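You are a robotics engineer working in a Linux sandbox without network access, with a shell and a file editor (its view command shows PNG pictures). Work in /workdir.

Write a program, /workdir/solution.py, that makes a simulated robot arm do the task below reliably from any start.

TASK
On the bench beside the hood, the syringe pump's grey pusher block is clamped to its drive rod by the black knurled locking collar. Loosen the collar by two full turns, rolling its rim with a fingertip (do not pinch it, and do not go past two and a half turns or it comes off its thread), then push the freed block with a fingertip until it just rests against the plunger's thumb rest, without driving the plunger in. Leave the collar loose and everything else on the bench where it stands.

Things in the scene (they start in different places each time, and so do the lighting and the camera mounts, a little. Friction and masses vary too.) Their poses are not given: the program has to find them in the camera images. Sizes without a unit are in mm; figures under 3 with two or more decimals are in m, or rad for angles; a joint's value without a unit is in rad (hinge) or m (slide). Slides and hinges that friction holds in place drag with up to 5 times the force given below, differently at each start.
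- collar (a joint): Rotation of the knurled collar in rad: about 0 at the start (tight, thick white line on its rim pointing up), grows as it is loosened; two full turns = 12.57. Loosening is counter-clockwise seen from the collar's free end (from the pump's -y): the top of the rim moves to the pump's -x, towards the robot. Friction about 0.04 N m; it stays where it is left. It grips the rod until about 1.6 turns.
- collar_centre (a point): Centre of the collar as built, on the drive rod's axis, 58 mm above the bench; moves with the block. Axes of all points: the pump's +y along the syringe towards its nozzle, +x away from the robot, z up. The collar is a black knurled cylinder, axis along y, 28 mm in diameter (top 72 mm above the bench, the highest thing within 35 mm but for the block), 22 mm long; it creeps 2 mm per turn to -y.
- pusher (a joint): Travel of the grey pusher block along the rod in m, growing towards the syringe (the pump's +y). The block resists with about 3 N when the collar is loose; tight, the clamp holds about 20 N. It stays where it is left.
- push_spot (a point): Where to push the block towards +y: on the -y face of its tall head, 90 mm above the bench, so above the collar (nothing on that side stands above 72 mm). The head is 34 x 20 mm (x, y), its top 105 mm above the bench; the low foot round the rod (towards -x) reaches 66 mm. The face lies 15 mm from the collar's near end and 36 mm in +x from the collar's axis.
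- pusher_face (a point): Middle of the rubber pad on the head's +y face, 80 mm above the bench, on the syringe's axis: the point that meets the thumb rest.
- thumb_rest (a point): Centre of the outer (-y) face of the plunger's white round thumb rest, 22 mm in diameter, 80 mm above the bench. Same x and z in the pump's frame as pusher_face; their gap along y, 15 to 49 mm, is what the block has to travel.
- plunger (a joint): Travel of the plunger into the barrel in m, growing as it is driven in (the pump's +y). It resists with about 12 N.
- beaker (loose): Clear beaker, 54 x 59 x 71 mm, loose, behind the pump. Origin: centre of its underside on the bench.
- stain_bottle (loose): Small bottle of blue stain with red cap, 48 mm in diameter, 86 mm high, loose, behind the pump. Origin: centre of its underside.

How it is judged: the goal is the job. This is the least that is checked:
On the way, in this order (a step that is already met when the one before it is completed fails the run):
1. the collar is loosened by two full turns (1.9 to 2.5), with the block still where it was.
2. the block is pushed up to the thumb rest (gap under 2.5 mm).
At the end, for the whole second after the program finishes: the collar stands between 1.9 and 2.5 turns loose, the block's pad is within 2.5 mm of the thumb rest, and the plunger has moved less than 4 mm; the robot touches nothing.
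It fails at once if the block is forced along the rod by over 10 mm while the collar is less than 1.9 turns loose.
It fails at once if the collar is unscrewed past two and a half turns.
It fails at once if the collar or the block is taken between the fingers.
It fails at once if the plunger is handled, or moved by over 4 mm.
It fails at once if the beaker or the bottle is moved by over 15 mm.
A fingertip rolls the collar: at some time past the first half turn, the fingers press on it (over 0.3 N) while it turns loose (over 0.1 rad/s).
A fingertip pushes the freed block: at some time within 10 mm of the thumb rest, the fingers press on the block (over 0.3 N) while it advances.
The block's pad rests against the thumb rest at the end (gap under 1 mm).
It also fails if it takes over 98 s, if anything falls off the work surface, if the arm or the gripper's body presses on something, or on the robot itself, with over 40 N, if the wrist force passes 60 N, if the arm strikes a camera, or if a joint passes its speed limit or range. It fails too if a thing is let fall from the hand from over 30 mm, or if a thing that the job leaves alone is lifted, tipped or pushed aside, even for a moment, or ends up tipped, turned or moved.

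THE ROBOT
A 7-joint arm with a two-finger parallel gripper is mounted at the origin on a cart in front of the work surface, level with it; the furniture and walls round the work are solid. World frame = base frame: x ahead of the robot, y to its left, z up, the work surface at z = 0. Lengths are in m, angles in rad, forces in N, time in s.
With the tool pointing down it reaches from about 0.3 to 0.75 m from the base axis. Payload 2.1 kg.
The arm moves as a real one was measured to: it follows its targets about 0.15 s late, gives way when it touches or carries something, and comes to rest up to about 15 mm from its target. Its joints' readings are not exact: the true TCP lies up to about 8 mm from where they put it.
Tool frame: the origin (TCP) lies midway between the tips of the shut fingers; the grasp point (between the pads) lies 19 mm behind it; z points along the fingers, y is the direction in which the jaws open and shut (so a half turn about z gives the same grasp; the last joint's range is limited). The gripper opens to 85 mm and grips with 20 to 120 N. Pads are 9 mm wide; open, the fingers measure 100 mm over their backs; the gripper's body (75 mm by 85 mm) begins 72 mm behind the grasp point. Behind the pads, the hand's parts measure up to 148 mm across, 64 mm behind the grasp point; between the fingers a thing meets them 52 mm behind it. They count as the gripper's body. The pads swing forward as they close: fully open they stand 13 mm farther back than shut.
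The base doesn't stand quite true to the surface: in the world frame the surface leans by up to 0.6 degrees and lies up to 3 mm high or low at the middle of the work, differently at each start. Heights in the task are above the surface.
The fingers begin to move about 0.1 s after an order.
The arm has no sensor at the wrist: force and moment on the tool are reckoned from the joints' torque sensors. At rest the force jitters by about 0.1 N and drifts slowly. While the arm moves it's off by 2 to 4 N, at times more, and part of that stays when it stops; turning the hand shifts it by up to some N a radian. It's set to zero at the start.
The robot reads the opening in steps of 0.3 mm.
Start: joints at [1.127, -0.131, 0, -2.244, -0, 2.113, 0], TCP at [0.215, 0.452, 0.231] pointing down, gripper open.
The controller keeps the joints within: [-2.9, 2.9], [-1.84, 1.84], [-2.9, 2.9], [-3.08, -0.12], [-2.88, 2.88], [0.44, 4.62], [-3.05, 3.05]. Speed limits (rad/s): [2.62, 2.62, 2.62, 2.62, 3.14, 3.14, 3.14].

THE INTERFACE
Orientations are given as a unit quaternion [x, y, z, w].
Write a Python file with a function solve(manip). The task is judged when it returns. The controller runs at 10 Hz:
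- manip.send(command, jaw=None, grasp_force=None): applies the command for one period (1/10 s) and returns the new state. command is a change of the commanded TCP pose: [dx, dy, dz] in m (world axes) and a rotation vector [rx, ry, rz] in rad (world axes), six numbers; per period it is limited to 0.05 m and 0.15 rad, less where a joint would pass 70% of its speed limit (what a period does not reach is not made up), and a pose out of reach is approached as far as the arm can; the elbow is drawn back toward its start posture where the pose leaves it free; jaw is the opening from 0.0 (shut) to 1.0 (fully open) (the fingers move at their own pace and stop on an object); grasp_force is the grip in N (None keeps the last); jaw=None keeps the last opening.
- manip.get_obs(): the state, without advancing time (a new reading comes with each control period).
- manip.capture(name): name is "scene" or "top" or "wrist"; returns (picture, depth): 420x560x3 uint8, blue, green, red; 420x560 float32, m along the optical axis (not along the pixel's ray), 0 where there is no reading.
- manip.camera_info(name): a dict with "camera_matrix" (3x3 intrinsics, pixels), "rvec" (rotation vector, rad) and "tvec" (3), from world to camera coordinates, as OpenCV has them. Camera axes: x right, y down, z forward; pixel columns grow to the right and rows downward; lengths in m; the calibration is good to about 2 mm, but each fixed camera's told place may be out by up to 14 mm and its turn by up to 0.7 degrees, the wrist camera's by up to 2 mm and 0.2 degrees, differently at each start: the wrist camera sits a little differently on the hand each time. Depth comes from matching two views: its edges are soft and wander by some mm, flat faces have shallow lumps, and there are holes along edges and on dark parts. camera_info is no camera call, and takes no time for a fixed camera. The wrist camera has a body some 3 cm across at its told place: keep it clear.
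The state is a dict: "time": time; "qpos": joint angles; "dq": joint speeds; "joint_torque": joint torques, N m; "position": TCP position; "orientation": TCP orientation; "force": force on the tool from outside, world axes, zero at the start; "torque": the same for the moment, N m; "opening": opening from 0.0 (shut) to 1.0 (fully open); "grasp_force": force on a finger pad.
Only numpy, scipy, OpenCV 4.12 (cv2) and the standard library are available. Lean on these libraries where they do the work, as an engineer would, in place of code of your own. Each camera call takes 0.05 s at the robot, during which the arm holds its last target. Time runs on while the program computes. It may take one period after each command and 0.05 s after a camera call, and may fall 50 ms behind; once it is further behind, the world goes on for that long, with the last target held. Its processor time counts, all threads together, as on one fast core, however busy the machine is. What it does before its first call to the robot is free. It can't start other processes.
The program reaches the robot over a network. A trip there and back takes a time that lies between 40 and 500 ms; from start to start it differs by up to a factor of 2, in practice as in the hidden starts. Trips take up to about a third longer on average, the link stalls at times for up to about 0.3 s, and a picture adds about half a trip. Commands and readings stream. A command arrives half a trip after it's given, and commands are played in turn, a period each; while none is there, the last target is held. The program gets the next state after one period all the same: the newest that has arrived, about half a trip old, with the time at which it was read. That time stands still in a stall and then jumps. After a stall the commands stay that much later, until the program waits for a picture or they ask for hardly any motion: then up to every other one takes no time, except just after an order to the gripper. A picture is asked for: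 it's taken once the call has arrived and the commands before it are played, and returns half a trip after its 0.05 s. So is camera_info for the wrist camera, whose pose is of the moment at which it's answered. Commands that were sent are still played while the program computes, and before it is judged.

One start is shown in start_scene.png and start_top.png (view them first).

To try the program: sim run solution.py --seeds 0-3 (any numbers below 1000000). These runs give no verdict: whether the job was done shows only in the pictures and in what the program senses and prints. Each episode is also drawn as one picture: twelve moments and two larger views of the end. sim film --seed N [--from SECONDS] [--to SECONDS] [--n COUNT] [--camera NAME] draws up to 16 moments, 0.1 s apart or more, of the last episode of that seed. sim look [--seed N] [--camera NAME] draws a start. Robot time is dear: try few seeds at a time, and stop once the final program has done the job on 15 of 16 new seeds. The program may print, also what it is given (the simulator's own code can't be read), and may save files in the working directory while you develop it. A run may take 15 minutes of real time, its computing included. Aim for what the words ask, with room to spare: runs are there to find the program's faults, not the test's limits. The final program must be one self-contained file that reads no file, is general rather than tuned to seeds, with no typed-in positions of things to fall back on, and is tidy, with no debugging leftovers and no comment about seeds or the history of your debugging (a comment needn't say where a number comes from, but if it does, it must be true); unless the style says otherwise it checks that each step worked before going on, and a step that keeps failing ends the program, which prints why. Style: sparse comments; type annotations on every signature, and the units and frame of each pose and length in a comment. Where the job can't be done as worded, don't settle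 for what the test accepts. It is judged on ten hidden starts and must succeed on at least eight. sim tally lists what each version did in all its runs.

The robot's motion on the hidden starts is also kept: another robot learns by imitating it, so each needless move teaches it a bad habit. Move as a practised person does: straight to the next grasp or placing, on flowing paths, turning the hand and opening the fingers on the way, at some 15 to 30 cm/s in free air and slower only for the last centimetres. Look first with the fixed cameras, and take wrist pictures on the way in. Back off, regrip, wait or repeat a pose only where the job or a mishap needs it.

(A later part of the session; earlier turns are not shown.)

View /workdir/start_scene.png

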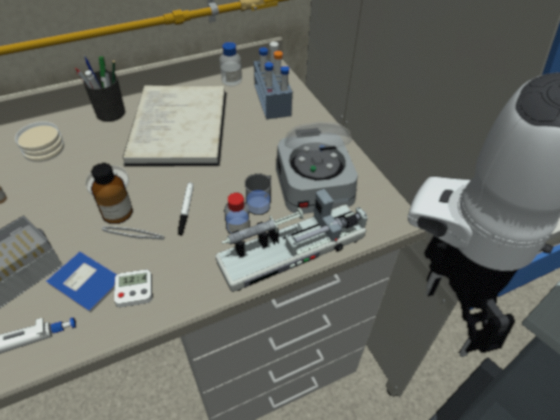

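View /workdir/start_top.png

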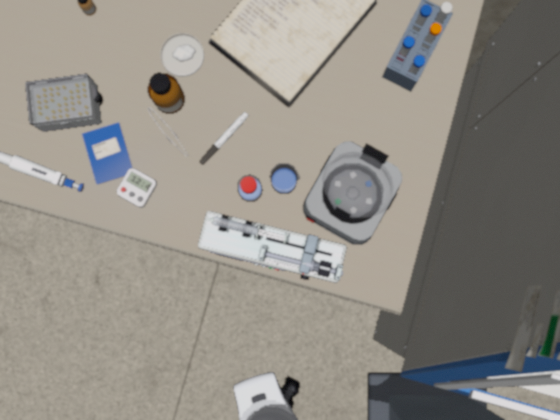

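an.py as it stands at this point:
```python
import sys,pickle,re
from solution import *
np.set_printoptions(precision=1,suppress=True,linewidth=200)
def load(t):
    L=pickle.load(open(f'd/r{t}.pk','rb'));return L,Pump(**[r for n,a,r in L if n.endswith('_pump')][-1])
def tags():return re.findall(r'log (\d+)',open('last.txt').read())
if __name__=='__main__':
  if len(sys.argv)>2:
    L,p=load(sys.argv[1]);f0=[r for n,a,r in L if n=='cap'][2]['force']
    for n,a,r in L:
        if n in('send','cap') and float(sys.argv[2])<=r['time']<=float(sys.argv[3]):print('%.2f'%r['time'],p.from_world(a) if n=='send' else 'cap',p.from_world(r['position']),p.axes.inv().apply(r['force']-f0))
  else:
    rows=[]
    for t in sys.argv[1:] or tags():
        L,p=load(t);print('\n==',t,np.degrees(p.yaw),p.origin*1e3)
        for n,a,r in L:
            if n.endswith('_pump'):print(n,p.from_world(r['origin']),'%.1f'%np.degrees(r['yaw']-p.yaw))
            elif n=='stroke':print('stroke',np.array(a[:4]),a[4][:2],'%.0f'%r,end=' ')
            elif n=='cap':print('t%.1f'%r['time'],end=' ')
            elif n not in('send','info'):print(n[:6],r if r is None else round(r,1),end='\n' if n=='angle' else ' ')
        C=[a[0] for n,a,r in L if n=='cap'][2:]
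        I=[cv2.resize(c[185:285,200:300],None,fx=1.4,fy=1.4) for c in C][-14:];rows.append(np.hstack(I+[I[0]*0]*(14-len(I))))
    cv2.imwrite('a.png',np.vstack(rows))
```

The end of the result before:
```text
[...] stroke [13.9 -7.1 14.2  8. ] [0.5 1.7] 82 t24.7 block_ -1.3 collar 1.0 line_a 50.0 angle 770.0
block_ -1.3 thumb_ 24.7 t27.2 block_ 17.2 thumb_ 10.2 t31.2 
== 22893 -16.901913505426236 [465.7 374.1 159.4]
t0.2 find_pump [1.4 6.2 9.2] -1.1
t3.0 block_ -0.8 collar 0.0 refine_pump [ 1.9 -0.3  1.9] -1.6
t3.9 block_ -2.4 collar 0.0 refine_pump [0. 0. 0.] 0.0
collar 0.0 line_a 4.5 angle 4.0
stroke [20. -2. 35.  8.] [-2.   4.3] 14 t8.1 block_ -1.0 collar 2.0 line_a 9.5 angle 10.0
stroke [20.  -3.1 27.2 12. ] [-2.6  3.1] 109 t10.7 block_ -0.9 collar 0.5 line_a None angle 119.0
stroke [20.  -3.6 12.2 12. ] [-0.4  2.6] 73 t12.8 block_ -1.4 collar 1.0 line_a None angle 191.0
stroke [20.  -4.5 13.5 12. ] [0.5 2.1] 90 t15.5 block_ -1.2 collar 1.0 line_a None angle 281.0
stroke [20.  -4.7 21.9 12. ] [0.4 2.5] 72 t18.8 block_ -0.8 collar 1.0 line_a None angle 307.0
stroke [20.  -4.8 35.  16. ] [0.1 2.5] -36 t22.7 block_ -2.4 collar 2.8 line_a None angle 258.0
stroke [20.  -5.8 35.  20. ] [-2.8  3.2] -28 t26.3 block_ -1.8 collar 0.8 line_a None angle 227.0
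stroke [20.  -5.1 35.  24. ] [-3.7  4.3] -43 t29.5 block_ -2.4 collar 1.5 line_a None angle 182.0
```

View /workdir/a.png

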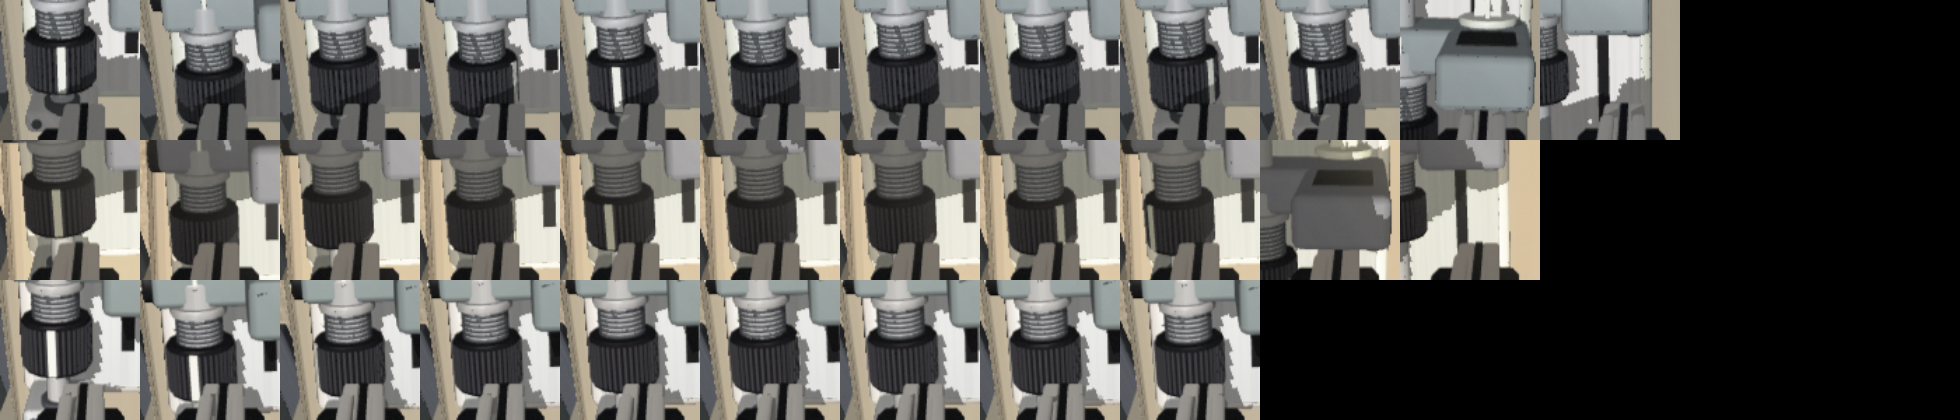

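```bash
cd /workdir; python3 an.py 22893 2.7 23
```

```bash
cd /workdir; python3 an.py 66225 26.5 37;echo;  python3 an.py 73169 22 32
```

```text
2.70 [ 1.1 -5.8 71.2] [-2.8 -7.7 71.2] [ 1.4 -1.5  0.5]
2.80 [ 1.1 -5.8 71.2] [ 1.1 -7.6 69.6] [ 1.  -0.3 -1.2]
2.99 cap [ 3.8 -7.2 68.4] [ 1.2 -0.5 -3.1]
3.09 [ 2.  -5.5 67.4] [ 3.8 -7.1 68.7] [ 0.9 -1.2 -2.5]
3.18 [ 3.8 -5.  59.9] [ 3.7 -7.1 68.8] [ 1.2 -1.1 -1.7]
3.28 [ 6.5 -4.1 48.6] [ 3.9 -7.5 67.6] [ 1.6 -1.  -0.9]
3.38 [ 9.2 -3.3 37.2] [ 4.5 -9.  62.9] [ 2.6 -0.3 -0.4]
3.49 [11.  -2.8 29.7] [  5.1 -11.7  52.6] [ 0.8 -2.2  0.4]
3.59 [11.9 -2.5 25.9] [  7.  -12.2  40.7] [ 2.7 -1.   0.7]
3.69 [11.9 -2.5 25.9] [  9.4 -11.2  30. ] [ 1.3 -0.7 -1.3]
3.87 cap [11.4 -9.9 22. ] [0. 0. 0.]
3.97 [11.9 -2.5 20.9] [11.5 -9.5 22.4] [ 0.  -0.3  0.6]
4.07 [11.9 -2.5 15.9] [11.5 -9.2 22.6] [ 0.8 -0.3  0.4]
4.16 [11.9 -2.5 11. ] [11.3 -9.1 22.3] [ 0.4 -0.9  0.9]
4.26 [11.9 -2.5  6. ] [11.3 -9.  19.7] [ 1.4 -0.3  1. ]
4.36 [ 7.1 -9.9  3.1] [11.3 -9.  14.2] [2.  0.2 1.9]
4.47 [  3.9 -10.6   1.2] [13.3 -9.1 12.6] [2.6 1.3 6.3]
4.56 [  1.5 -10.7   1.2] [13.9 -9.  11. ] [ 5.5  0.7 11.7]
4.67 [ -0.9 -11.1  -0. ] [15.  -9.   9.7] [6.7 0.4 9.7]
4.76 [ -3.3 -11.8  -2.1] [15.  -8.9  9.4] [ 8.7 -0.3  9.4]
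4.86 [ -5.7 -12.3  -3.5] [14.6 -8.8  9.4] [11.1 -0.4  9.9]
4.96 [ -8.1 -12.7  -4.7] [14.4 -8.8  9.1] [11.6 -1.  11.5]
5.07 [-10.5 -13.1  -6.1] [14.1 -8.8  9. ] [12.7 -0.7 11.8]
5.16 [-12.9 -13.5  -7.3] [13.9 -8.8  8.9] [14.  -0.9 12.9]
5.26 [-15.3 -14.   -8.6] [13.6 -8.8  8.8] [14.6 -1.3 13.6]
5.36 [-17.7 -14.4  -9.9] [13.4 -8.7  8.8] [14.8 -1.3 14.9]
5.47 [-20.1 -14.8 -11.2] [13.1 -8.7  8.7] [15.7 -1.3 15.7]
5.56 [-22.5 -15.3 -12.5] [12.9 -8.7  8.6] [16.2 -1.1 16.8]
5.67 [-24.9 -15.7 -13.8] [12.7 -8.7  8.5] [17.8 -1.3 17.3]
5.77 [-27.3 -16.1 -15.1] [12.4 -8.7  8.4] [19.2 -1.9 18.7]
5.86 [-29.7 -16.6 -16.4] [12.2 -8.7  8.3] [20.  -1.9 19.6]
5.96 [-32.1 -17.  -17.7] [12.  -8.7  8.2] [20.6 -1.4 20.3]
6.06 [-34.5 -17.4 -19. ] [11.8 -8.7  8.1] [21.9 -1.3 20.7]
6.17 [-36.9 -17.9 -20.4] [11.6 -8.7  8. ] [23.4 -1.1 21.5]
6.27 [-39.3 -18.3 -21.7] [11.4 -8.7  7.9] [25.5 -1.6 21.9]
6.37 [-41.7 -18.8 -23. ] [11.2 -8.6  7.8] [26.9 -2.1 22.2]
6.47 [-44.1 -19.2 -24.3] [11.  -8.6  7.8] [27.  -2.1 22.9]
6.56 [-46.5 -19.6 -25.6] [10.8 -8.6  7.7] [28.  -2.8 23.5]
6.66 [-48.9 -20.1 -26.9] [10.6 -8.6  7.6] [28.8 -2.5 24.4]
6.76 [-51.3 -20.5 -28.3] [10.4 -8.6  7.5] [31.  -2.3 24.6]
6.86 [-53.7 -21.  -29.6] [10.2 -8.6  7.4] [32.  -2.1 26. ]
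6.96 [-56.1 -21.4 -30.9] [10.  -8.6  7.4] [32.8 -1.9 26.7]
7.07 [-58.5 -21.8 -32.2] [ 9.8 -8.6  7.3] [33.9 -2.9 27.7]
7.16 [-60.9 -22.3 -33.6] [ 9.6 -8.6  7.2] [34.6 -2.6 28.7]
7.27 [-42.8 -17.9 -16. ] [ 9.4 -8.6  7.1] [34.7 -2.8 29.9]
7.36 [-24.8 -13.5   1.5] [ 9.6 -8.5  7.4] [33.5 -1.5 26.9]
7.46 [-6.7 -9.1 19. ] [11.3 -8.5  9.2] [21.1  0.1 14.8]
7.56 [-5.2  2.3 26. ] [ 9.8 -8.8 13.5] [ 8.7 -0.3  6.5]
7.66 [-0.8  2.3 28. ] [  0.9 -10.6  18.3] [ 1.4 -2.  -4.3]
7.77 [ 4.3  2.3 27. ] [-3.3 -5.2 25.1] [-0.9 -0.2 -1.2]
7.86 [ 7.3  2.3 25. ] [-1.6  0.  29. ] [-0.4 -0.2 -0.8]
7.96 [ 8.   2.3 24. ] [ 3.5  0.8 28.2] [-0.2 -1.1  0.2]
8.14 cap [11.2 -1.4 21.9] [ 0.2 -0.4 -0.6]
8.24 [ 8.   2.3 18.5] [11.6 -0.9 20.6] [-0.3 -0.3 -1.4]
8.34 [ 8.   2.3 13. ] [11.1  0.  21. ] [ 0.2 -0.4 -1.2]
8.44 [8.  2.3 7.5] [10.7  0.  19.8] [ 2.  -0.2 -1.1]
8.55 [8.  2.3 2. ] [10.  -1.  15.1] [ 0.4 -1.4 -0.7]
8.65 [ 3.2 -2.  -0.9] [10.9 -0.9 14.3] [ 0.3 -3.1  5.5]
8.75 [-1.6 -2.8 -3.8] [11.  -1.2 13.6] [ 2.1 -1.5  9.2]
8.85 [-6.4 -4.1 -6.6] [10.6 -1.2 13.3] [ 4.5 -1.3 12.6]
8.95 [-11.2  -5.   -9.5] [10.3 -1.1 12.9] [ 6.8 -2.4 16. ]
9.04 [-16.   -6.  -12.4] [ 9.8 -1.1 12.8] [ 8.8 -2.8 17.9]
9.14 [-20.8  -6.9 -15.3] [ 9.3 -1.  12.6] [11.3 -3.6 19.8]
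9.24 [-25.6  -7.9 -18.2] [ 8.9 -1.  12.4] [13.6 -3.5 21. ]
9.34 [-28.   -8.2 -19. ] [ 8.1 -1.  12.4] [14.8 -3.2 25.1]
9.44 [-30.4  -8.2 -19. ] [ 7.  -0.9 12.7] [16.1 -4.  27.4]
9.54 [-32.8  -8.2 -19. ] [ 4.6 -1.  13.6] [11.6 -4.8 29.6]
9.62 [-35.2  -8.2 -19. ] [-0.8 -0.9 14.2] [ 6.3 -5.2 33.5]
9.74 [-26.5  -5.8  -6.3] [-15.7  -1.3  11.6] [ 0.7  0.7 14.8]
9.84 [-17.7  -3.5   6.3] [-32.7  -8.5  -6. ] [-0.8 -0.8 -2.2]
9.95 [-9.  -1.2 19. ] [-36.7 -13.8 -20.1] [-1.  -0.7 -5.3]
10.04 [-7.3 -0.  26. ] [-27.5  -9.6 -13.7] [-0.7 -0.4 -2.9]
10.15 [-2.4 -0.  28. ] [-21.5  -6.3   0.1] [-7.8 -4.8 -7.7]
10.24 [ 3.3 -0.  27. ] [-18.8  -4.7   9.9] [-3.3 -3.5 -4. ]
10.35 [ 6.6 -0.  25. ] [-7.6  2.2 22.9] [ 0.1  0.4 -1.1]
10.44 [ 7.4 -0.  24. ] [-0.2  1.6 28. ] [ 2.  -0.4 -1.1]
10.67 cap [ 6.  -2.7 23.4] [ 1.5  0.7 -1. ]
10.76 [ 7.4 -0.  18.5] [ 6.3 -2.3 21.4] [ 2.  -0.3 -1.8]
10.86 [ 7.4 -0.  13. ] [ 6.7 -1.7 21.1] [ 1.4 -0.6 -1. ]
10.96 [ 7.4 -0.   7.5] [ 6.5 -2.  19.7] [ 2.5 -1.4 -1. ]
11.07 [ 7.4 -0.   2. ] [ 5.9 -3.  15.1] [ 1.4 -0.9 11.3]
11.16 [ 2.6 -4.  -0.9] [ 6.4 -2.7 15.2] [-0.3 -3.4 10.2]
11.26 [-2.2 -4.6 -3.8] [ 6.3 -2.8 14.9] [ 0.3 -2.7 13.3]
11.36 [-7.  -5.7 -6.6] [ 6.  -3.  14.6] [ 1.5 -1.8 17. ]
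11.46 [-11.8  -6.7  -9.5] [ 5.5 -3.  14.4] [ 4.2 -1.9 18.8]
11.56 [-16.6  -7.6 -12.4] [ 5.1 -3.  14.2] [ 6.7 -2.7 20.5]
11.66 [-19.8  -8.3 -14.3] [ 4.6 -3.1 14.1] [ 8.5 -2.6 23. ]
11.76 [-22.2  -8.3 -14.3] [ 1.7 -3.2 14.3] [ 8.1 -1.9 26. ]
11.86 [-24.6  -8.3 -14.3] [-4.4 -3.3 14.4] [ 4.5 -1.3 24.9]
11.97 [-19.8  -6.5  -3.2] [-11.9  -3.5  13.2] [ 0.3  0.6 20.4]
12.07 [-14.9  -4.6   7.9] [-22.9  -5.2   5.3] [ 0.5  0.5 -1.1]
12.16 [-10.   -2.8  19. ] [-26.5 -10.3  -4.8] [-1.   0.2 -3.6]
12.26 [-8. -1. 26.] [-21.3 -10.   -3. ] [-8.7 -5.1 -4.9]
12.36 [-2.2 -1.  28. ] [-21.2  -9.7   3. ] [-4.3 -4.3 -4.5]
12.46 [ 4.7 -1.  27. ] [-17.   -5.   12.9] [-0.6 -0.7 -1. ]
12.57 [ 8.6 -1.  25. ] [-5.4  1.4 25.2] [ 0.4 -0.3 -0.7]
12.66 [ 9.6 -1.  24. ] [ 2.3  0.1 28.8] [ 1.5 -1.6  0.5]
12.84 cap [ 8.  -3.6 23.5] [-0.5 -1.6 -0.2]
12.93 [ 9.6 -1.  18.5] [ 8.4 -3.2 21.3] [ 0.7 -2.1 -1. ]
13.03 [ 9.6 -1.  13. ] [ 8.8 -2.5 20.8] [ 0.8 -0.7 -1.4]
13.13 [ 9.6 -1.   7.5] [ 8.6 -2.8 19.6] [ 0.3 -1.3 -0.5]
13.24 [ 9.6 -1.   2. ] [ 8.  -3.7 15.3] [-0.  -1.1  1.5]
13.33 [ 4.8 -4.6 -0.9] [ 8.6 -3.3 14.8] [-0.6 -4.1  7.5]
13.44 [ 0.  -5.3 -3.8] [ 8.6 -3.5 14.4] [ 0.9 -3.8 11.4]
13.54 [-2.6 -6.  -5.3] [ 8.4 -3.8 14. ] [ 1.4 -1.9 14.9]
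13.63 [-5.  -6.  -5.3] [ 8.  -3.8 13.8] [ 4.3 -2.3 17.8]
13.72 [-7.4 -6.  -5.3] [ 7.8 -3.8 13.7] [ 5.1 -2.3 17.6]
13.84 [-9.8 -6.1 -5.7] [ 7.6 -3.7 13.7] [ 7.8 -2.4 16.9]
13.93 [-12.2  -6.5  -7. ] [ 7.4 -3.7 13.8] [ 9.1 -2.2 16.3]
14.03 [-14.6  -7.   -8.3] [ 7.2 -3.7 13.7] [ 9.5 -2.3 16.3]
14.13 [-17.   -7.4  -9.7] [ 7.1 -3.6 13.7] [10.7 -1.7 17.8]
14.23 [-19.4  -7.9 -11. ] [ 6.7 -3.6 13.7] [11.9 -1.6 19. ]
14.33 [-21.8  -8.3 -12.2] [ 5.3 -3.7 14. ] [10.2 -1.2 21.4]
14.44 [-24.2  -8.5 -12.8] [ 0.2 -3.7 14.5] [ 6.  -3.2 24.9]
14.53 [-26.6  -8.5 -12.8] [-5.9 -3.9 14.4] [ 4.1 -2.1 23.7]
14.63 [-21.1  -6.8  -2.2] [-13.4  -4.1  12.6] [-0.2  0.8 17.8]
14.72 [-15.5  -5.2   8.4] [-24.   -6.6   4. ] [ 0.3  0.2 -1.2]
14.84 [-10.   -3.5  19. ] [-27.4 -12.3  -7.9] [-0.5 -1.7 -3.8]
14.93 [-8.  -2.4 26. ] [-21.3 -10.5  -3.7] [-9.1 -5.8 -4.5]
15.04 [-1.8 -2.4 28. ] [-21.1 -10.3   3.5] [-7.1 -4.1 -4.9]
15.13 [ 5.4 -2.4 27. ] [-17.2  -6.6  12.4] [-1.9 -0.8 -2.5]
15.24 [ 9.5 -2.4 25. ] [-5.3 -0.4 24.6] [ 1.9  0.7 -0.4]
15.34 [10.5 -2.4 24. ] [ 3.5 -1.9 28.8] [ 1.4  0.7 -0.2]
15.51 cap [ 9.4 -5.4 24.1] [-0.1  0.9  0.6]
15.61 [10.5 -2.4 18.5] [ 9.8 -5.  21.4] [-0.2  0.5 -0.6]
15.72 [10.5 -2.4 13. ] [10.2 -4.3 20.7] [ 0.2 -0.4 -0.3]
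15.80 [10.5 -2.4  7.5] [10.1 -4.5 19.7] [-0.6  0.3 -0.5]
15.91 [10.5 -2.4  2. ] [ 9.5 -5.5 15.4] [-0.5  1.4  0.2]
16.01 [ 5.7 -6.4 -0.9] [10.2 -5.3 14.3] [-0.8 -2.7  8.3]
16.12 [ 0.9 -7.2 -3.8] [10.2 -5.5 13.6] [ 1.7 -0.6 12.1]
16.22 [-3.  -8.2 -6.1] [10.1 -5.6 13.3] [ 2.8 -0.4 15.5]
16.30 [-5.4 -8.2 -6.1] [ 9.8 -5.5 13. ] [ 4.5 -1.4 18.4]
16.42 [-7.8 -8.2 -6.1] [ 9.4 -5.5 12.9] [ 6.8 -1.4 18.3]
16.51 [-10.2  -8.5  -6.9] [ 9.3 -5.4 12.9] [ 8.4 -1.2 17.6]
16.61 [-12.6  -8.9  -8.3] [ 9.1 -5.4 13. ] [ 8.7 -0.8 17.5]
16.71 [-15.   -9.4  -9.6] [ 8.9 -5.4 12.9] [10.4 -1.6 18. ]
16.79 [-17.4  -9.8 -10.9] [ 8.7 -5.3 12.9] [11.3 -2.5 18.1]
16.79 [-19.8 -10.2 -12.2] [ 8.7 -5.3 12.9] [11.3 -2.5 18.1]
17.01 [-19.8 -10.2 -12.2] [ 8.2 -5.2 12.8] [13.3 -2.4 19.3]
17.12 [-22.2 -10.6 -13.4] [ 8.1 -5.2 12.8] [13.6 -2.1 19.7]
17.21 [-24.6 -11.1 -14.8] [ 8.  -5.2 12.8] [13.6 -2.3 19.7]
17.32 [-27.  -11.5 -16.1] [ 7.9 -5.2 12.8] [14.2 -2.4 20.4]
17.41 [-29.4 -12.  -17.5] [ 7.6 -5.1 12.8] [14.6 -2.6 21.4]
17.51 [-31.8 -12.4 -18.8] [ 6.3 -5.2 13.2] [14.9 -2.9 23.5]
17.61 [-34.2 -12.7 -19.5] [ 1.9 -5.2 14.1] [ 8.7 -5.  28.6]
17.71 [-36.6 -12.7 -19.5] [-7.5 -5.4 13.9] [ 4.5 -3.1 28.5]
17.81 [-27.7 -10.3  -6.6] [-21.9  -6.6   7.4] [-0.8  0.7  2.3]
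17.91 [-18.7  -7.9   6.2] [-35.5 -16.  -13.1] [-0.4 -1.2 -2.6]
18.01 [-9.8 -5.5 19. ] [-37.9 -19.1 -24.5] [ 1.1 -0.2 -3.6]
18.12 [-7.8 -2.2 26. ] [-30.8 -14.1 -17.9] [-1.   0.6 -3.6]
18.21 [-1.7 -2.2 28. ] [-21.5  -8.7  -4.4] [-9.   1.  -5.3]
18.31 [ 5.3 -2.2 27. ] [-20.5  -8.1   6.4] [-6.6 -1.7 -4.7]
18.42 [ 9.3 -2.2 25. ] [-11.4  -1.9  19.7] [-0.9 -0.2 -1.6]
18.52 [10.4 -2.2 24. ] [-2.1 -0.8 28. ] [ 0.3  0.5 -1.5]
18.77 cap [ 9.3 -5.2 23.3] [-0.   0.7 -2.3]
18.88 [10.4 -2.2 17.5] [ 9.9 -4.4 21. ] [ 0.8  0.7 -1.3]
18.97 [10.4 -2.2 11. ] [10.3 -3.8 20.6] [ 0.4  1.3 -0.8]
18.97 [10.4 -2.2  4.5] [10.3 -3.8 20.6] [ 0.4  1.3 -0.8]
19.18 [10.4 -2.2  4.5] [ 9.4 -5.1 14.1] [0.2 1.3 9. ]
19.27 [10.4 -2.2 -2. ] [10.4 -4.6 14.5] [-0.2 -0.3  3.4]
19.38 [ 5.6 -5.5 -4.9] [10.3 -4.7 14. ] [ 1.  -0.1  7.3]
19.47 [ 0.8 -6.6 -7.8] [10.3 -4.7 13.4] [ 3.   0.2 11.7]
19.57 [ -4.   -7.6 -10.6] [10.3 -4.8 13.1] [ 3.1  0.2 13.5]
19.67 [ -8.8  -8.6 -13.5] [10.5 -4.6 12.4] [ 5.8 -2.5 18.3]
19.77 [-11.6  -9.1 -15.2] [11.  -4.6 11.8] [ 9.1 -2.1 19.7]
19.88 [-14.   -9.1 -15.2] [12.2 -4.5 10.7] [11.6 -2.  19.4]
19.97 [-16.4  -9.5 -16.3] [13.8 -4.4  9.1] [15.7  0.  15.8]
20.07 [-18.8 -10.3 -18.6] [15.6 -4.2  6.2] [18.1 -1.  10.8]
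20.17 [-21.2 -11.1 -21.2] [16.9 -4.   3.2] [19.5 -0.   8.6]
20.27 [-23.6 -11.9 -23.4] [17.6 -3.8 -0.5] [22.3  2.2  4.4]
20.37 [-26.  -12.5 -25.3] [17.9 -3.5 -5.7] [24.3  1.8  3.3]
20.48 [-28.4 -13.  -26.9] [ 18.2  -3.3 -10.1] [26.9  2.9  4. ]
20.57 [-30.8 -13.6 -28.5] [ 18.2  -3.2 -12.1] [27.2  2.6  4.4]
20.67 [-33.2 -14.1 -30. ] [ 18.3  -3.1 -12.4] [27.1  1.3  7.8]
20.77 [-35.6 -14.5 -31.4] [ 18.2  -3.1 -12.6] [28.1  1.   9.6]
20.87 [-38.  -15.  -32.8] [ 18.1  -3.1 -12.6] [29.4  0.5 10.2]
20.97 [-40.4 -15.5 -34.2] [ 18.   -3.  -12.7] [30.6  1.  11.4]
21.07 [-42.8 -15.9 -35.6] [ 17.9  -2.9 -12.7] [31.8  2.3 12. ]
21.17 [-45.2 -16.4 -37. ] [ 17.8  -2.9 -12.7] [32.7  1.7 13.2]
21.27 [-47.6 -16.9 -38.4] [ 17.8  -2.8 -12.8] [33.9  1.9 14.1]
21.38 [-50.  -17.3 -39.8] [ 17.7  -2.8 -12.8] [35.7  1.9 14.6]
21.48 [-52.4 -17.8 -41.2] [ 17.6  -2.7 -12.8] [37.1  1.6 16. ]
21.57 [-54.8 -18.3 -42.5] [ 17.5  -2.7 -12.9] [38.5  1.4 16.6]
21.68 [-57.2 -18.7 -43.9] [ 17.4  -2.6 -12.9] [40.1  1.2 18.2]
21.77 [-41.3 -14.1 -23. ] [ 17.4  -2.6 -12.9] [41.1  0.9 19. ]
21.87 [-25.5  -9.4  -2. ] [ 17.3  -2.5 -12.9] [42.7 -0.  18.9]
21.97 [-9.7 -4.7 19. ] [ 18.3  -2.2 -11.3] [32.9 -0.1  4.9]
22.07 [-7.7 -2.3 26. ] [19.  -2.4 -7.2] [23.8  1.8 -5.8]
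22.17 [-1.7 -2.3 28. ] [18.9 -2.9  2.6] [11.8  0.3 -5.7]
22.27 [ 5.2 -2.3 27. ] [11.3 -2.6 16.6] [ 2.1 -0.2  0.2]
22.37 [ 9.2 -2.3 25. ] [ 3.  -0.3 25.2] [ 0.4 -0.3 -0.3]
22.48 [10.1 -2.3 24. ] [ 3.2 -1.  27.8] [-0.1 -2.4 -1.6]
22.68 cap [11.3 -6.6 23.1] [ 0.7 -0.9 -1.4]
22.77 [10.1 -2.3 16.5] [12.1 -6.2 21.6] [ 0.4 -0.9 -0.7]
22.88 [10.1 -2.3  9. ] [12.4 -5.6 21.2] [ 0.4 -0.1 -0.2]
22.98 [10.1 -2.3  1.5] [12.  -6.1 19. ] [-0.2 -0.2  0.5]
```

```text
26.76 cap [ 9.  -7.7 22.9] [ 1.7 -0.8 -1.3]
26.86 [10.1 -4.9 17.5] [ 9.6 -6.9 21. ] [ 1.  -1.5 -0.7]
26.92 [10.1 -4.9 11. ] [ 9.9 -6.5 20.9] [ 0.9 -1.2 -0.7]
26.92 [10.1 -4.9  4.5] [ 9.9 -6.5 20.9] [ 0.9 -1.2 -0.7]
27.16 [10.1 -4.9  4.5] [ 9.2 -7.4 15.5] [1.2 0.7 0.5]
27.26 [10.1 -4.9 -2. ] [ 9.7 -7.3 13.3] [ 0.5 -1.5  3.7]
27.36 [ 5.3 -8.3 -4.9] [ 9.7 -7.5 12.7] [2.  0.6 6.9]
27.46 [ 0.5 -9.4 -7.8] [ 9.7 -7.5 12.3] [ 2.7  0.4 10.3]
27.56 [ -4.3 -10.4 -10.6] [ 9.8 -7.5 11.9] [ 3.4 -0.  14.1]
27.66 [ -9.1 -11.4 -13.5] [ 9.9 -7.4 11.2] [ 5.3 -1.3 18.2]
27.76 [-13.5 -12.3 -16.2] [10.1 -7.5 10.8] [ 6.9 -1.7 19.7]
27.86 [-15.9 -12.3 -16.2] [10.1 -7.5 10.4] [ 8.1 -1.2 22.1]
27.96 [-18.3 -12.3 -16.2] [ 9.8 -7.5 10.3] [ 9.7 -1.9 23.8]
28.06 [-20.7 -12.7 -17.4] [ 9.5 -7.4 10.4] [11.8 -1.4 23.3]
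28.16 [-23.1 -13.1 -18.7] [ 9.3 -7.3 10.4] [12.9 -1.1 23.2]
28.26 [-25.5 -13.5 -20. ] [ 9.1 -7.3 10.4] [13.6 -1.3 23.8]
28.36 [-27.9 -14.  -21.3] [ 8.9 -7.3 10.3] [15.5 -1.4 25.2]
28.42 [-30.3 -14.4 -22.6] [ 8.8 -7.2 10.3] [16.1 -1.2 25.7]
28.42 [-32.7 -14.9 -24. ] [ 8.8 -7.2 10.3] [16.1 -1.2 25.7]
28.42 [-32.7 -14.9 -24. ] [ 8.8 -7.2 10.3] [16.1 -1.2 25.7]
28.76 [-32.7 -14.9 -24. ] [ 5.8 -7.2 11.5] [16.2 -0.3 29.8]
28.86 [-35.1 -14.9 -24. ] [ 2.3 -7.1 12.4] [ 8.8 -3.8 33.7]
28.96 [-37.5 -14.9 -24. ] [-5.7 -7.3 12.5] [ 4.1 -3.7 32.9]
29.06 [-27.7 -12.4  -9.7] [-18.1  -7.4   8.7] [-1.9  2.2 15.1]
29.16 [-17.9 -10.    4.7] [-34.1 -15.7 -11.2] [-0.4 -0.9 -0.3]
29.25 [-8.1 -7.5 19. ] [-39.1 -21.5 -26.6] [ 0.9 -0.4 -3.7]
29.36 [-6.3 -4.  26. ] [-32.4 -17.6 -23.4] [-0.2 -0.3 -2.6]
29.46 [-0.8 -4.  28. ] [-22.2 -11.   -8. ] [-4.8 -0.6 -4.6]
29.56 [ 5.7 -4.  27. ] [-20.7 -10.4   5.6] [-6.7 -1.  -3.2]
29.67 [ 9.4 -4.  25. ] [-9.8 -3.3 20.9] [ 1.6  1.5 -0.3]
29.76 [10.3 -4.  24. ] [-1.5 -2.4 28.6] [-0.3  1.7  1.4]
30.02 cap [ 8.4 -6.7 23.3] [ 1.1  0.6 -0.3]
30.12 [13.5 -3.4 26.1] [ 9.2 -5.8 20.9] [1.1 0.3 0.2]
30.15 [19.2 -2.  29.3] [ 9.3 -5.6 20.7] [1.2 0.5 0.6]
30.15 [26.2  0.4 32.1] [ 9.3 -5.6 20.7] [1.2 0.5 0.6]
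30.42 [32.5  5.  33.3] [12.6 -3.7 23.9] [ 2.1  0.5 -0.5]
30.52 [35.1  9.8 33.2] [14.  -3.9 24.5] [ 1.5  0.1 -0.7]
30.62 [35.9 13.9 33. ] [18.  -4.2 26.7] [-0.   0.5 -1. ]
30.73 [36.  16.3 33. ] [24.6 -4.4 30.6] [-0.6  1.5  0. ]
30.82 [36.  19.3 33. ] [29.7 -3.9 33.3] [1.2 0.5 1.3]
30.93 [36.  22.3 33. ] [33.  -1.  33.9] [ 0.4 -0.9  1. ]
31.02 [36.  25.3 33. ] [33.6  3.2 32.6] [ 1.8 -0.4 -0.5]
31.13 [36.  28.3 33. ] [33.7  6.6 31.2] [ 1.6  0.2 -0. ]
31.23 [36.  31.3 33. ] [33.6  9.2 31.3] [ 2.1 -0.2 -1.4]
31.32 [36.  34.3 33. ] [33.6 12.5 32. ] [ 1.9  0.3 -1.2]
31.43 [36.  37.3 33. ] [33.8 15.9 32.4] [ 1.2 -0.1 -1.3]
31.52 [36.  40.3 33. ] [34.1 19.1 32.3] [ 0.4  0.5 -0.7]
31.62 [36.  43.3 33. ] [34.5 21.8 31.9] [-2.3 -4.7  4.5]
31.73 [36.  46.3 33. ] [34.4 22.5 32.1] [-0.4 -5.4  1.4]
31.82 [36.  49.3 33. ] [34.4 23.4 32.1] [-0.7 -5.8  2.1]
31.82 [36.  52.3 33. ] [34.4 23.4 32.1] [-0.7 -5.8  2.1]
32.02 [36.  52.3 33. ] [34.6 29.6 32.1] [-0.3 -4.5  2.5]
32.12 [36.  55.3 33. ] [34.7 33.3 32.2] [-0.1 -5.6  1.7]
32.22 [36.  58.3 33. ] [34.7 36.4 32.2] [-1.6 -5.3  1.7]
32.33 [36.  61.3 33. ] [34.8 39.8 32.2] [-1.9 -5.2  1.8]
32.42 [36.  64.3 33. ] [34.8 42.5 32.2] [-0.9 -3.9  1.4]
32.53 [36.  67.3 33. ] [34.8 46.  32.3] [-0.8 -6.   0.6]
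32.62 [36.  70.3 33. ] [34.9 48.8 32.3] [-0.5 -7.3  2. ]
32.73 [36.  73.3 33. ] [34.9 51.9 32.3] [-0.5 -5.4  2.9]
32.99 cap [34.9 60.1 32.4] [-1.7 -5.6  3.5]
33.09 [36.  74.6 33. ] [35.  62.2 32.4] [-1.4 -4.5  3.6]
33.19 [36.  75.9 33. ] [35.  62.8 32.4] [-1.2 -4.6  3.5]
33.29 [36.  77.2 33. ] [35.  62.8 32.4] [-1.4 -5.1  3.1]
33.39 [36.  78.5 33. ] [34.9 62.9 32.4] [-1.  -5.6  3.6]
33.49 [36.  79.8 33. ] [34.9 62.9 32.5] [-0.9 -6.6  3.3]
33.59 [36.  81.1 33. ] [34.8 63.  32.5] [-0.8 -7.3  3.1]
33.69 [36.  82.4 33. ] [34.8 63.  32.5] [-0.7 -8.1  3. ]
33.80 [36.  83.7 33. ] [34.7 63.1 32.5] [-0.4 -9.   3.4]
33.89 [36. 85. 33.] [34.7 63.1 32.5] [ -0.5 -10.4   4.2]
33.99 [36.  86.3 33. ] [34.7 63.1 32.6] [ -0.1 -11.5   3.7]
34.09 [36.  87.6 33. ] [34.6 63.2 32.6] [ -0.  -11.8   4.1]
34.20 [36.  88.9 33. ] [34.6 63.2 32.6] [ -0.1 -12.6   4.2]
34.29 [36.  90.2 33. ] [34.6 63.2 32.6] [  0.  -13.4   4.5]
34.39 [36.  91.5 33. ] [34.6 63.3 32.6] [  0.6 -14.3   4.3]
34.49 [36.  92.8 33. ] [34.6 63.3 32.7] [  0.6 -15.1   5.1]
34.59 [36.  94.1 33. ] [34.6 63.3 32.7] [  0.4 -15.7   5.4]
34.69 [36.  95.4 33. ] [34.6 63.3 32.7] [  0.2 -16.    6.6]
34.78 [36.  96.7 33. ] [34.6 63.3 32.7] [  0.7 -16.9   6.3]
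34.89 [36. 98. 33.] [34.6 63.5 32.8] [  0.6 -17.3   6. ]
34.99 [36.  99.3 33. ] [34.6 64.2 32.8] [  0.7 -17.    5.4]
35.09 [ 36.  100.6  33. ] [34.6 65.3 32.8] [  1.2 -17.2   4.8]
35.18 [ 36.  101.9  33. ] [34.6 66.5 32.8] [  0.  -17.1   4.8]
35.30 [ 36.  103.2  33. ] [34.6 68.1 32.8] [ -0.3 -17.9   4.8]
35.39 [ 36.  104.5  33. ] [34.6 69.3 32.8] [  0.8 -18.    4.6]
35.50 [36.  97.6 33. ] [34.6 70.7 32.9] [  0.5 -18.6   4.8]
35.59 [36.  85.5 33.1] [34.7 71.8 32.9] [  0.1 -18.9   5.1]
35.70 [36.  71.3 33.5] [34.8 72.1 32.8] [ -0.4 -16.3   5.1]
35.79 [36.  58.5 35.2] [35.  71.6 32.6] [ -2.5 -10.9   5.8]
35.89 [36.  51.5 39. ] [35.3 70.7 32.4] [-0.8 -0.9  1.1]
35.99 [36.  48.7 45.7] [37.7 66.6 30.4] [0.8 1.3 1. ]
36.09 [36.  48.4 53.1] [40.3 57.3 30.3] [ 1.3  0.9 -0.5]
36.19 [36.  48.7 59.4] [41.4 50.6 36.1] [ 2.1  0.4 -1.3]
36.29 [36. 49. 63.] [41.5 49.5 45.8] [-0.8  1.2 -2.3]
36.39 [36. 49. 63.] [42.  50.4 54.9] [-0.  -0.5 -0.9]
36.60 cap [42.6 51.2 61.4] [ 0.4  1.3 -0.5]

22.03 [ 9.3 -4.7 25. ] [-2.1 -4.1 26.1] [ 1.8 -0.9  0.6]
22.13 [10.2 -4.7 24. ] [ 3.7 -5.6 29.2] [ 0.6 -1.7  1. ]
22.31 cap [ 8.7 -7.  23.7] [ 1.4 -1.8  1.1]
22.41 [10.2 -4.7 19.5] [ 9.4 -6.3 20.9] [ 0.8 -1.1  1.4]
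22.51 [10.2 -4.7 15. ] [ 9.9 -5.6 20.5] [ 0.8 -1.3  2.2]
22.61 [10.2 -4.7 10.5] [ 9.8 -5.7 19.8] [ 0.1 -0.8  2.6]
22.71 [10.2 -4.7  6. ] [ 9.4 -6.3 16.7] [ 1.5 -0.2  1.1]
22.81 [ 5.4 -7.3  3.1] [ 9.1 -6.7 13.2] [ 2.8 -2.5 12.6]
22.91 [ 0.6 -8.6  0.2] [ 9.5 -6.6 13.3] [ 2.1 -2.8 11. ]
23.01 [-3.4 -9.4 -2.1] [ 9.3 -6.9 12.9] [ 2.6 -1.4 13.8]
23.11 [-5.8 -9.4 -2.1] [ 8.8 -6.9 12.6] [ 4.9 -1.  16.6]
23.21 [-8.2 -9.4 -2.1] [ 8.5 -6.9 12.5] [ 7.3 -1.2 17.5]
23.31 [-10.6  -9.5  -2.6] [ 8.2 -6.9 12.6] [ 9.  -1.7 16.6]
23.41 [-13.   -9.9  -3.9] [ 8.  -6.8 12.6] [10.1 -1.8 16. ]
23.51 [-15.4 -10.4  -5.2] [ 7.5 -6.8 12.7] [10.2 -1.6 17.5]
23.61 [-17.8 -10.7  -6.3] [ 5.6 -6.9 13.1] [ 8.9 -1.3 18.5]
23.71 [-20.2 -10.8  -6.6] [ 1.2 -7.  13.5] [ 7.1 -2.4 19.8]
23.81 [-15.   -9.4   1.9] [-4.3 -7.2 13.4] [ 5.5 -3.1 20.2]
23.91 [-9.7 -8.  10.5] [-8.9 -7.3 13.2] [ 2.6 -0.8 16. ]
24.01 [-4.5 -6.6 19. ] [-11.   -7.1  12.9] [-0.2 -1.6 12.5]
24.11 [-3.  -5.4 26. ] [-10.6  -7.   13.6] [-1.9 -2.1  4.7]
24.21 [ 1.5 -5.4 28. ] [-9.3 -6.7 15. ] [ 0.2 -0.7 -1. ]
24.30 [ 6.7 -5.4 27. ] [-4.6 -5.9 19.3] [ 0.  -1.6  0.1]
24.41 [ 9.7 -5.4 25. ] [ 0.8 -5.8 25.5] [ 0.  -0.2 -0.2]
24.51 [10.5 -5.4 24. ] [ 5.  -6.5 28.1] [ 0.9 -0.4  0.6]
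24.69 cap [ 9.7 -7.6 23.4] [ 1.1 -0.1  1.4]
24.78 [13.6 -4.7 26.1] [10.3 -7.2 21.1] [ 0.2 -0.4  1. ]
24.89 [19.3 -3.3 29.3] [10.8 -6.5 20.9] [ 1.1 -1.6  1.3]
24.99 [26.3 -0.7 32.1] [12.4 -5.6 22.7] [ 1.  -1.   0.4]
25.09 [32.5  3.9 33.3] [17.1 -5.4 26. ] [ 1.6 -0.3  0.7]
25.19 [35.1  8.8 33.2] [23.6 -5.5 30.1] [ 0.3 -1.   2.2]
25.29 [35.9 12.9 33. ] [29.5 -5.  33. ] [ 1.9 -0.8  1.9]
25.39 [36.  15.2 33. ] [32.8 -3.4 33.6] [ 0.5 -2.4  0.6]
25.49 [36.  18.2 33. ] [33.6  0.4 32.7] [ 1.4 -1.5  0.5]
25.59 [36.  21.2 33. ] [33.5  4.3 31.4] [ 1.4 -1.1  0.8]
25.69 [36.  24.2 33. ] [33.1  7.2 31.1] [ 2.3 -0.5  0.3]
25.79 [36.  27.2 33. ] [33.2 10.4 31.7] [ 1.6 -1.4  1.4]
25.89 [36.  30.2 33. ] [33.5 13.8 32.2] [-0.2 -1.2  0.5]
25.99 [36.  33.2 33. ] [33.8 17.1 32.2] [ 2.5 -2.3  1.3]
26.09 [36.  36.2 33. ] [34.3 20.3 31.9] [  0.1 -10.8   4.5]
26.19 [36.  39.2 33. ] [34.2 20.3 32. ] [-1.2 -9.5  2.8]
26.29 [36.  42.2 33. ] [34.2 20.4 32. ] [ -1.  -10.8   2.5]
26.39 [36.  45.2 33. ] [34.1 20.5 32. ] [ -0.7 -12.4   2.7]
26.49 [36.  48.2 33. ] [34.1 20.6 32.1] [ -0.7 -14.7   2.8]
26.59 [36.  51.2 33. ] [34.  21.1 32.1] [ -0.7 -15.    3.1]
26.69 [36.  54.2 33. ] [34.  23.3 32.1] [ -0.1 -14.9   4.8]
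26.79 [36.  57.2 33. ] [34.  26.4 32.1] [ -0.  -15.    4.8]
26.89 [36.  60.2 33. ] [34.  29.7 32.1] [  0.3 -14.1   4. ]
26.99 [36.  63.2 33. ] [34.1 32.8 32.1] [ -0.5 -14.1   3. ]
27.18 cap [34.1 38.3 32.1] [  0.4 -15.4   4.2]
27.27 [36.  64.5 33. ] [34.1 40.4 32.1] [ -0.1 -14.3   3.5]
27.38 [36.  65.8 33. ] [34.1 41.3 32.1] [ -0.6 -14.1   3.2]
27.48 [36.  67.1 33. ] [34.1 41.7 32.1] [ -0.5 -14.7   3.1]
27.57 [36.  68.4 33. ] [34.1 42.5 32.1] [ -0.7 -14.4   3.5]
27.68 [36.  69.7 33. ] [34.1 43.7 32.2] [ -0.2 -14.8   4.1]
27.77 [36. 71. 33.] [34.  44.8 32.1] [ -0.2 -15.5   6.2]
27.88 [36.  72.3 33. ] [34.  44.8 32.2] [ -0.4 -15.3   5. ]
27.98 [36.  73.6 33. ] [34.  44.8 32.2] [ -0.5 -15.7   5. ]
28.07 [36.  74.9 33. ] [34.  44.8 32.2] [  0.2 -16.7   5.3]
28.18 [36.  76.2 33. ] [34.  44.8 32.3] [  0.4 -17.4   5.2]
28.27 [36.  77.5 33. ] [34.  44.8 32.3] [  0.7 -18.3   5.3]
28.35 [36.  78.8 33. ] [34.  44.9 32.3] [  1.  -18.7   5.6]
28.48 [36.  80.1 33. ] [34.  44.9 32.3] [  1.  -20.2   6. ]
28.57 [36.  81.4 33. ] [34.  44.9 32.4] [  0.7 -20.9   5.8]
28.68 [36.  82.7 33. ] [33.9 44.9 32.4] [  0.6 -21.6   5.5]
28.77 [36. 84. 33.] [33.9 44.9 32.4] [  0.7 -22.4   5.5]
28.88 [36.  85.3 33. ] [33.9 45.  32.4] [  0.4 -22.5   5.5]
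28.98 [36.  86.6 33. ] [33.9 45.  32.5] [  0.8 -23.    5.7]
29.07 [36.  87.9 33. ] [33.9 45.  32.5] [  0.8 -23.2   6.1]
29.18 [36.  89.2 33. ] [33.9 45.  32.5] [  0.9 -23.4   5.9]
29.27 [36.  90.5 33. ] [33.9 45.1 32.5] [  0.7 -24.1   6.2]
29.38 [36.  91.8 33. ] [33.9 45.1 32.6] [  0.1 -25.    6.6]
29.48 [36.  93.1 33. ] [33.9 45.4 32.6] [  0.2 -25.1   6.7]
29.57 [36.  94.4 33. ] [33.9 46.3 32.6] [  0.6 -25.2   7.5]
29.68 [36.  95.7 33. ] [33.9 47.5 32.6] [  0.6 -25.3   7.3]
29.77 [36. 97. 33.] [33.9 48.8 32.6] [ -0.7 -26.5   6.8]
29.88 [36.  98.3 33. ] [33.9 50.2 32.6] [ -0.2 -26.6   6.6]
29.98 [36.  99.6 33. ] [33.9 51.5 32.6] [ -0.7 -26.2   7. ]
30.07 [36.  91.1 33. ] [33.9 52.8 32.6] [ -1.1 -27.1   8.1]
30.18 [36.  76.1 33.1] [33.9 54.  32.6] [ -1.4 -25.2   8.2]
30.27 [36.  58.5 33.5] [34.1 54.  32.6] [ -2.  -22.9   7.5]
30.38 [36.  42.7 35.2] [34.3 53.  32.4] [ -2.2 -10.6   5.9]
30.48 [36. 34. 39.] [34.7 52.4 32.1] [-1.4 -0.9  2. ]
30.57 [36.  30.4 45.7] [39.  49.  30.9] [ 1.3 -0.4 -0.7]
30.68 [36.  30.  53.1] [42.3 39.  31.2] [ 0.8 -0.8  0.1]
30.77 [36.  30.2 59.4] [43.1 31.1 37.4] [ 0.9 -1.9  0.1]
30.88 [36.  30.5 63. ] [42.4 29.7 47.5] [ 1.3 -2.3  1. ]
30.98 [36.  30.5 63. ] [42.  30.8 56.4] [ 1.7 -1.9  1.7]
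31.16 cap [42.2 31.6 61.8] [ 0.7 -1.4  0. ]
```

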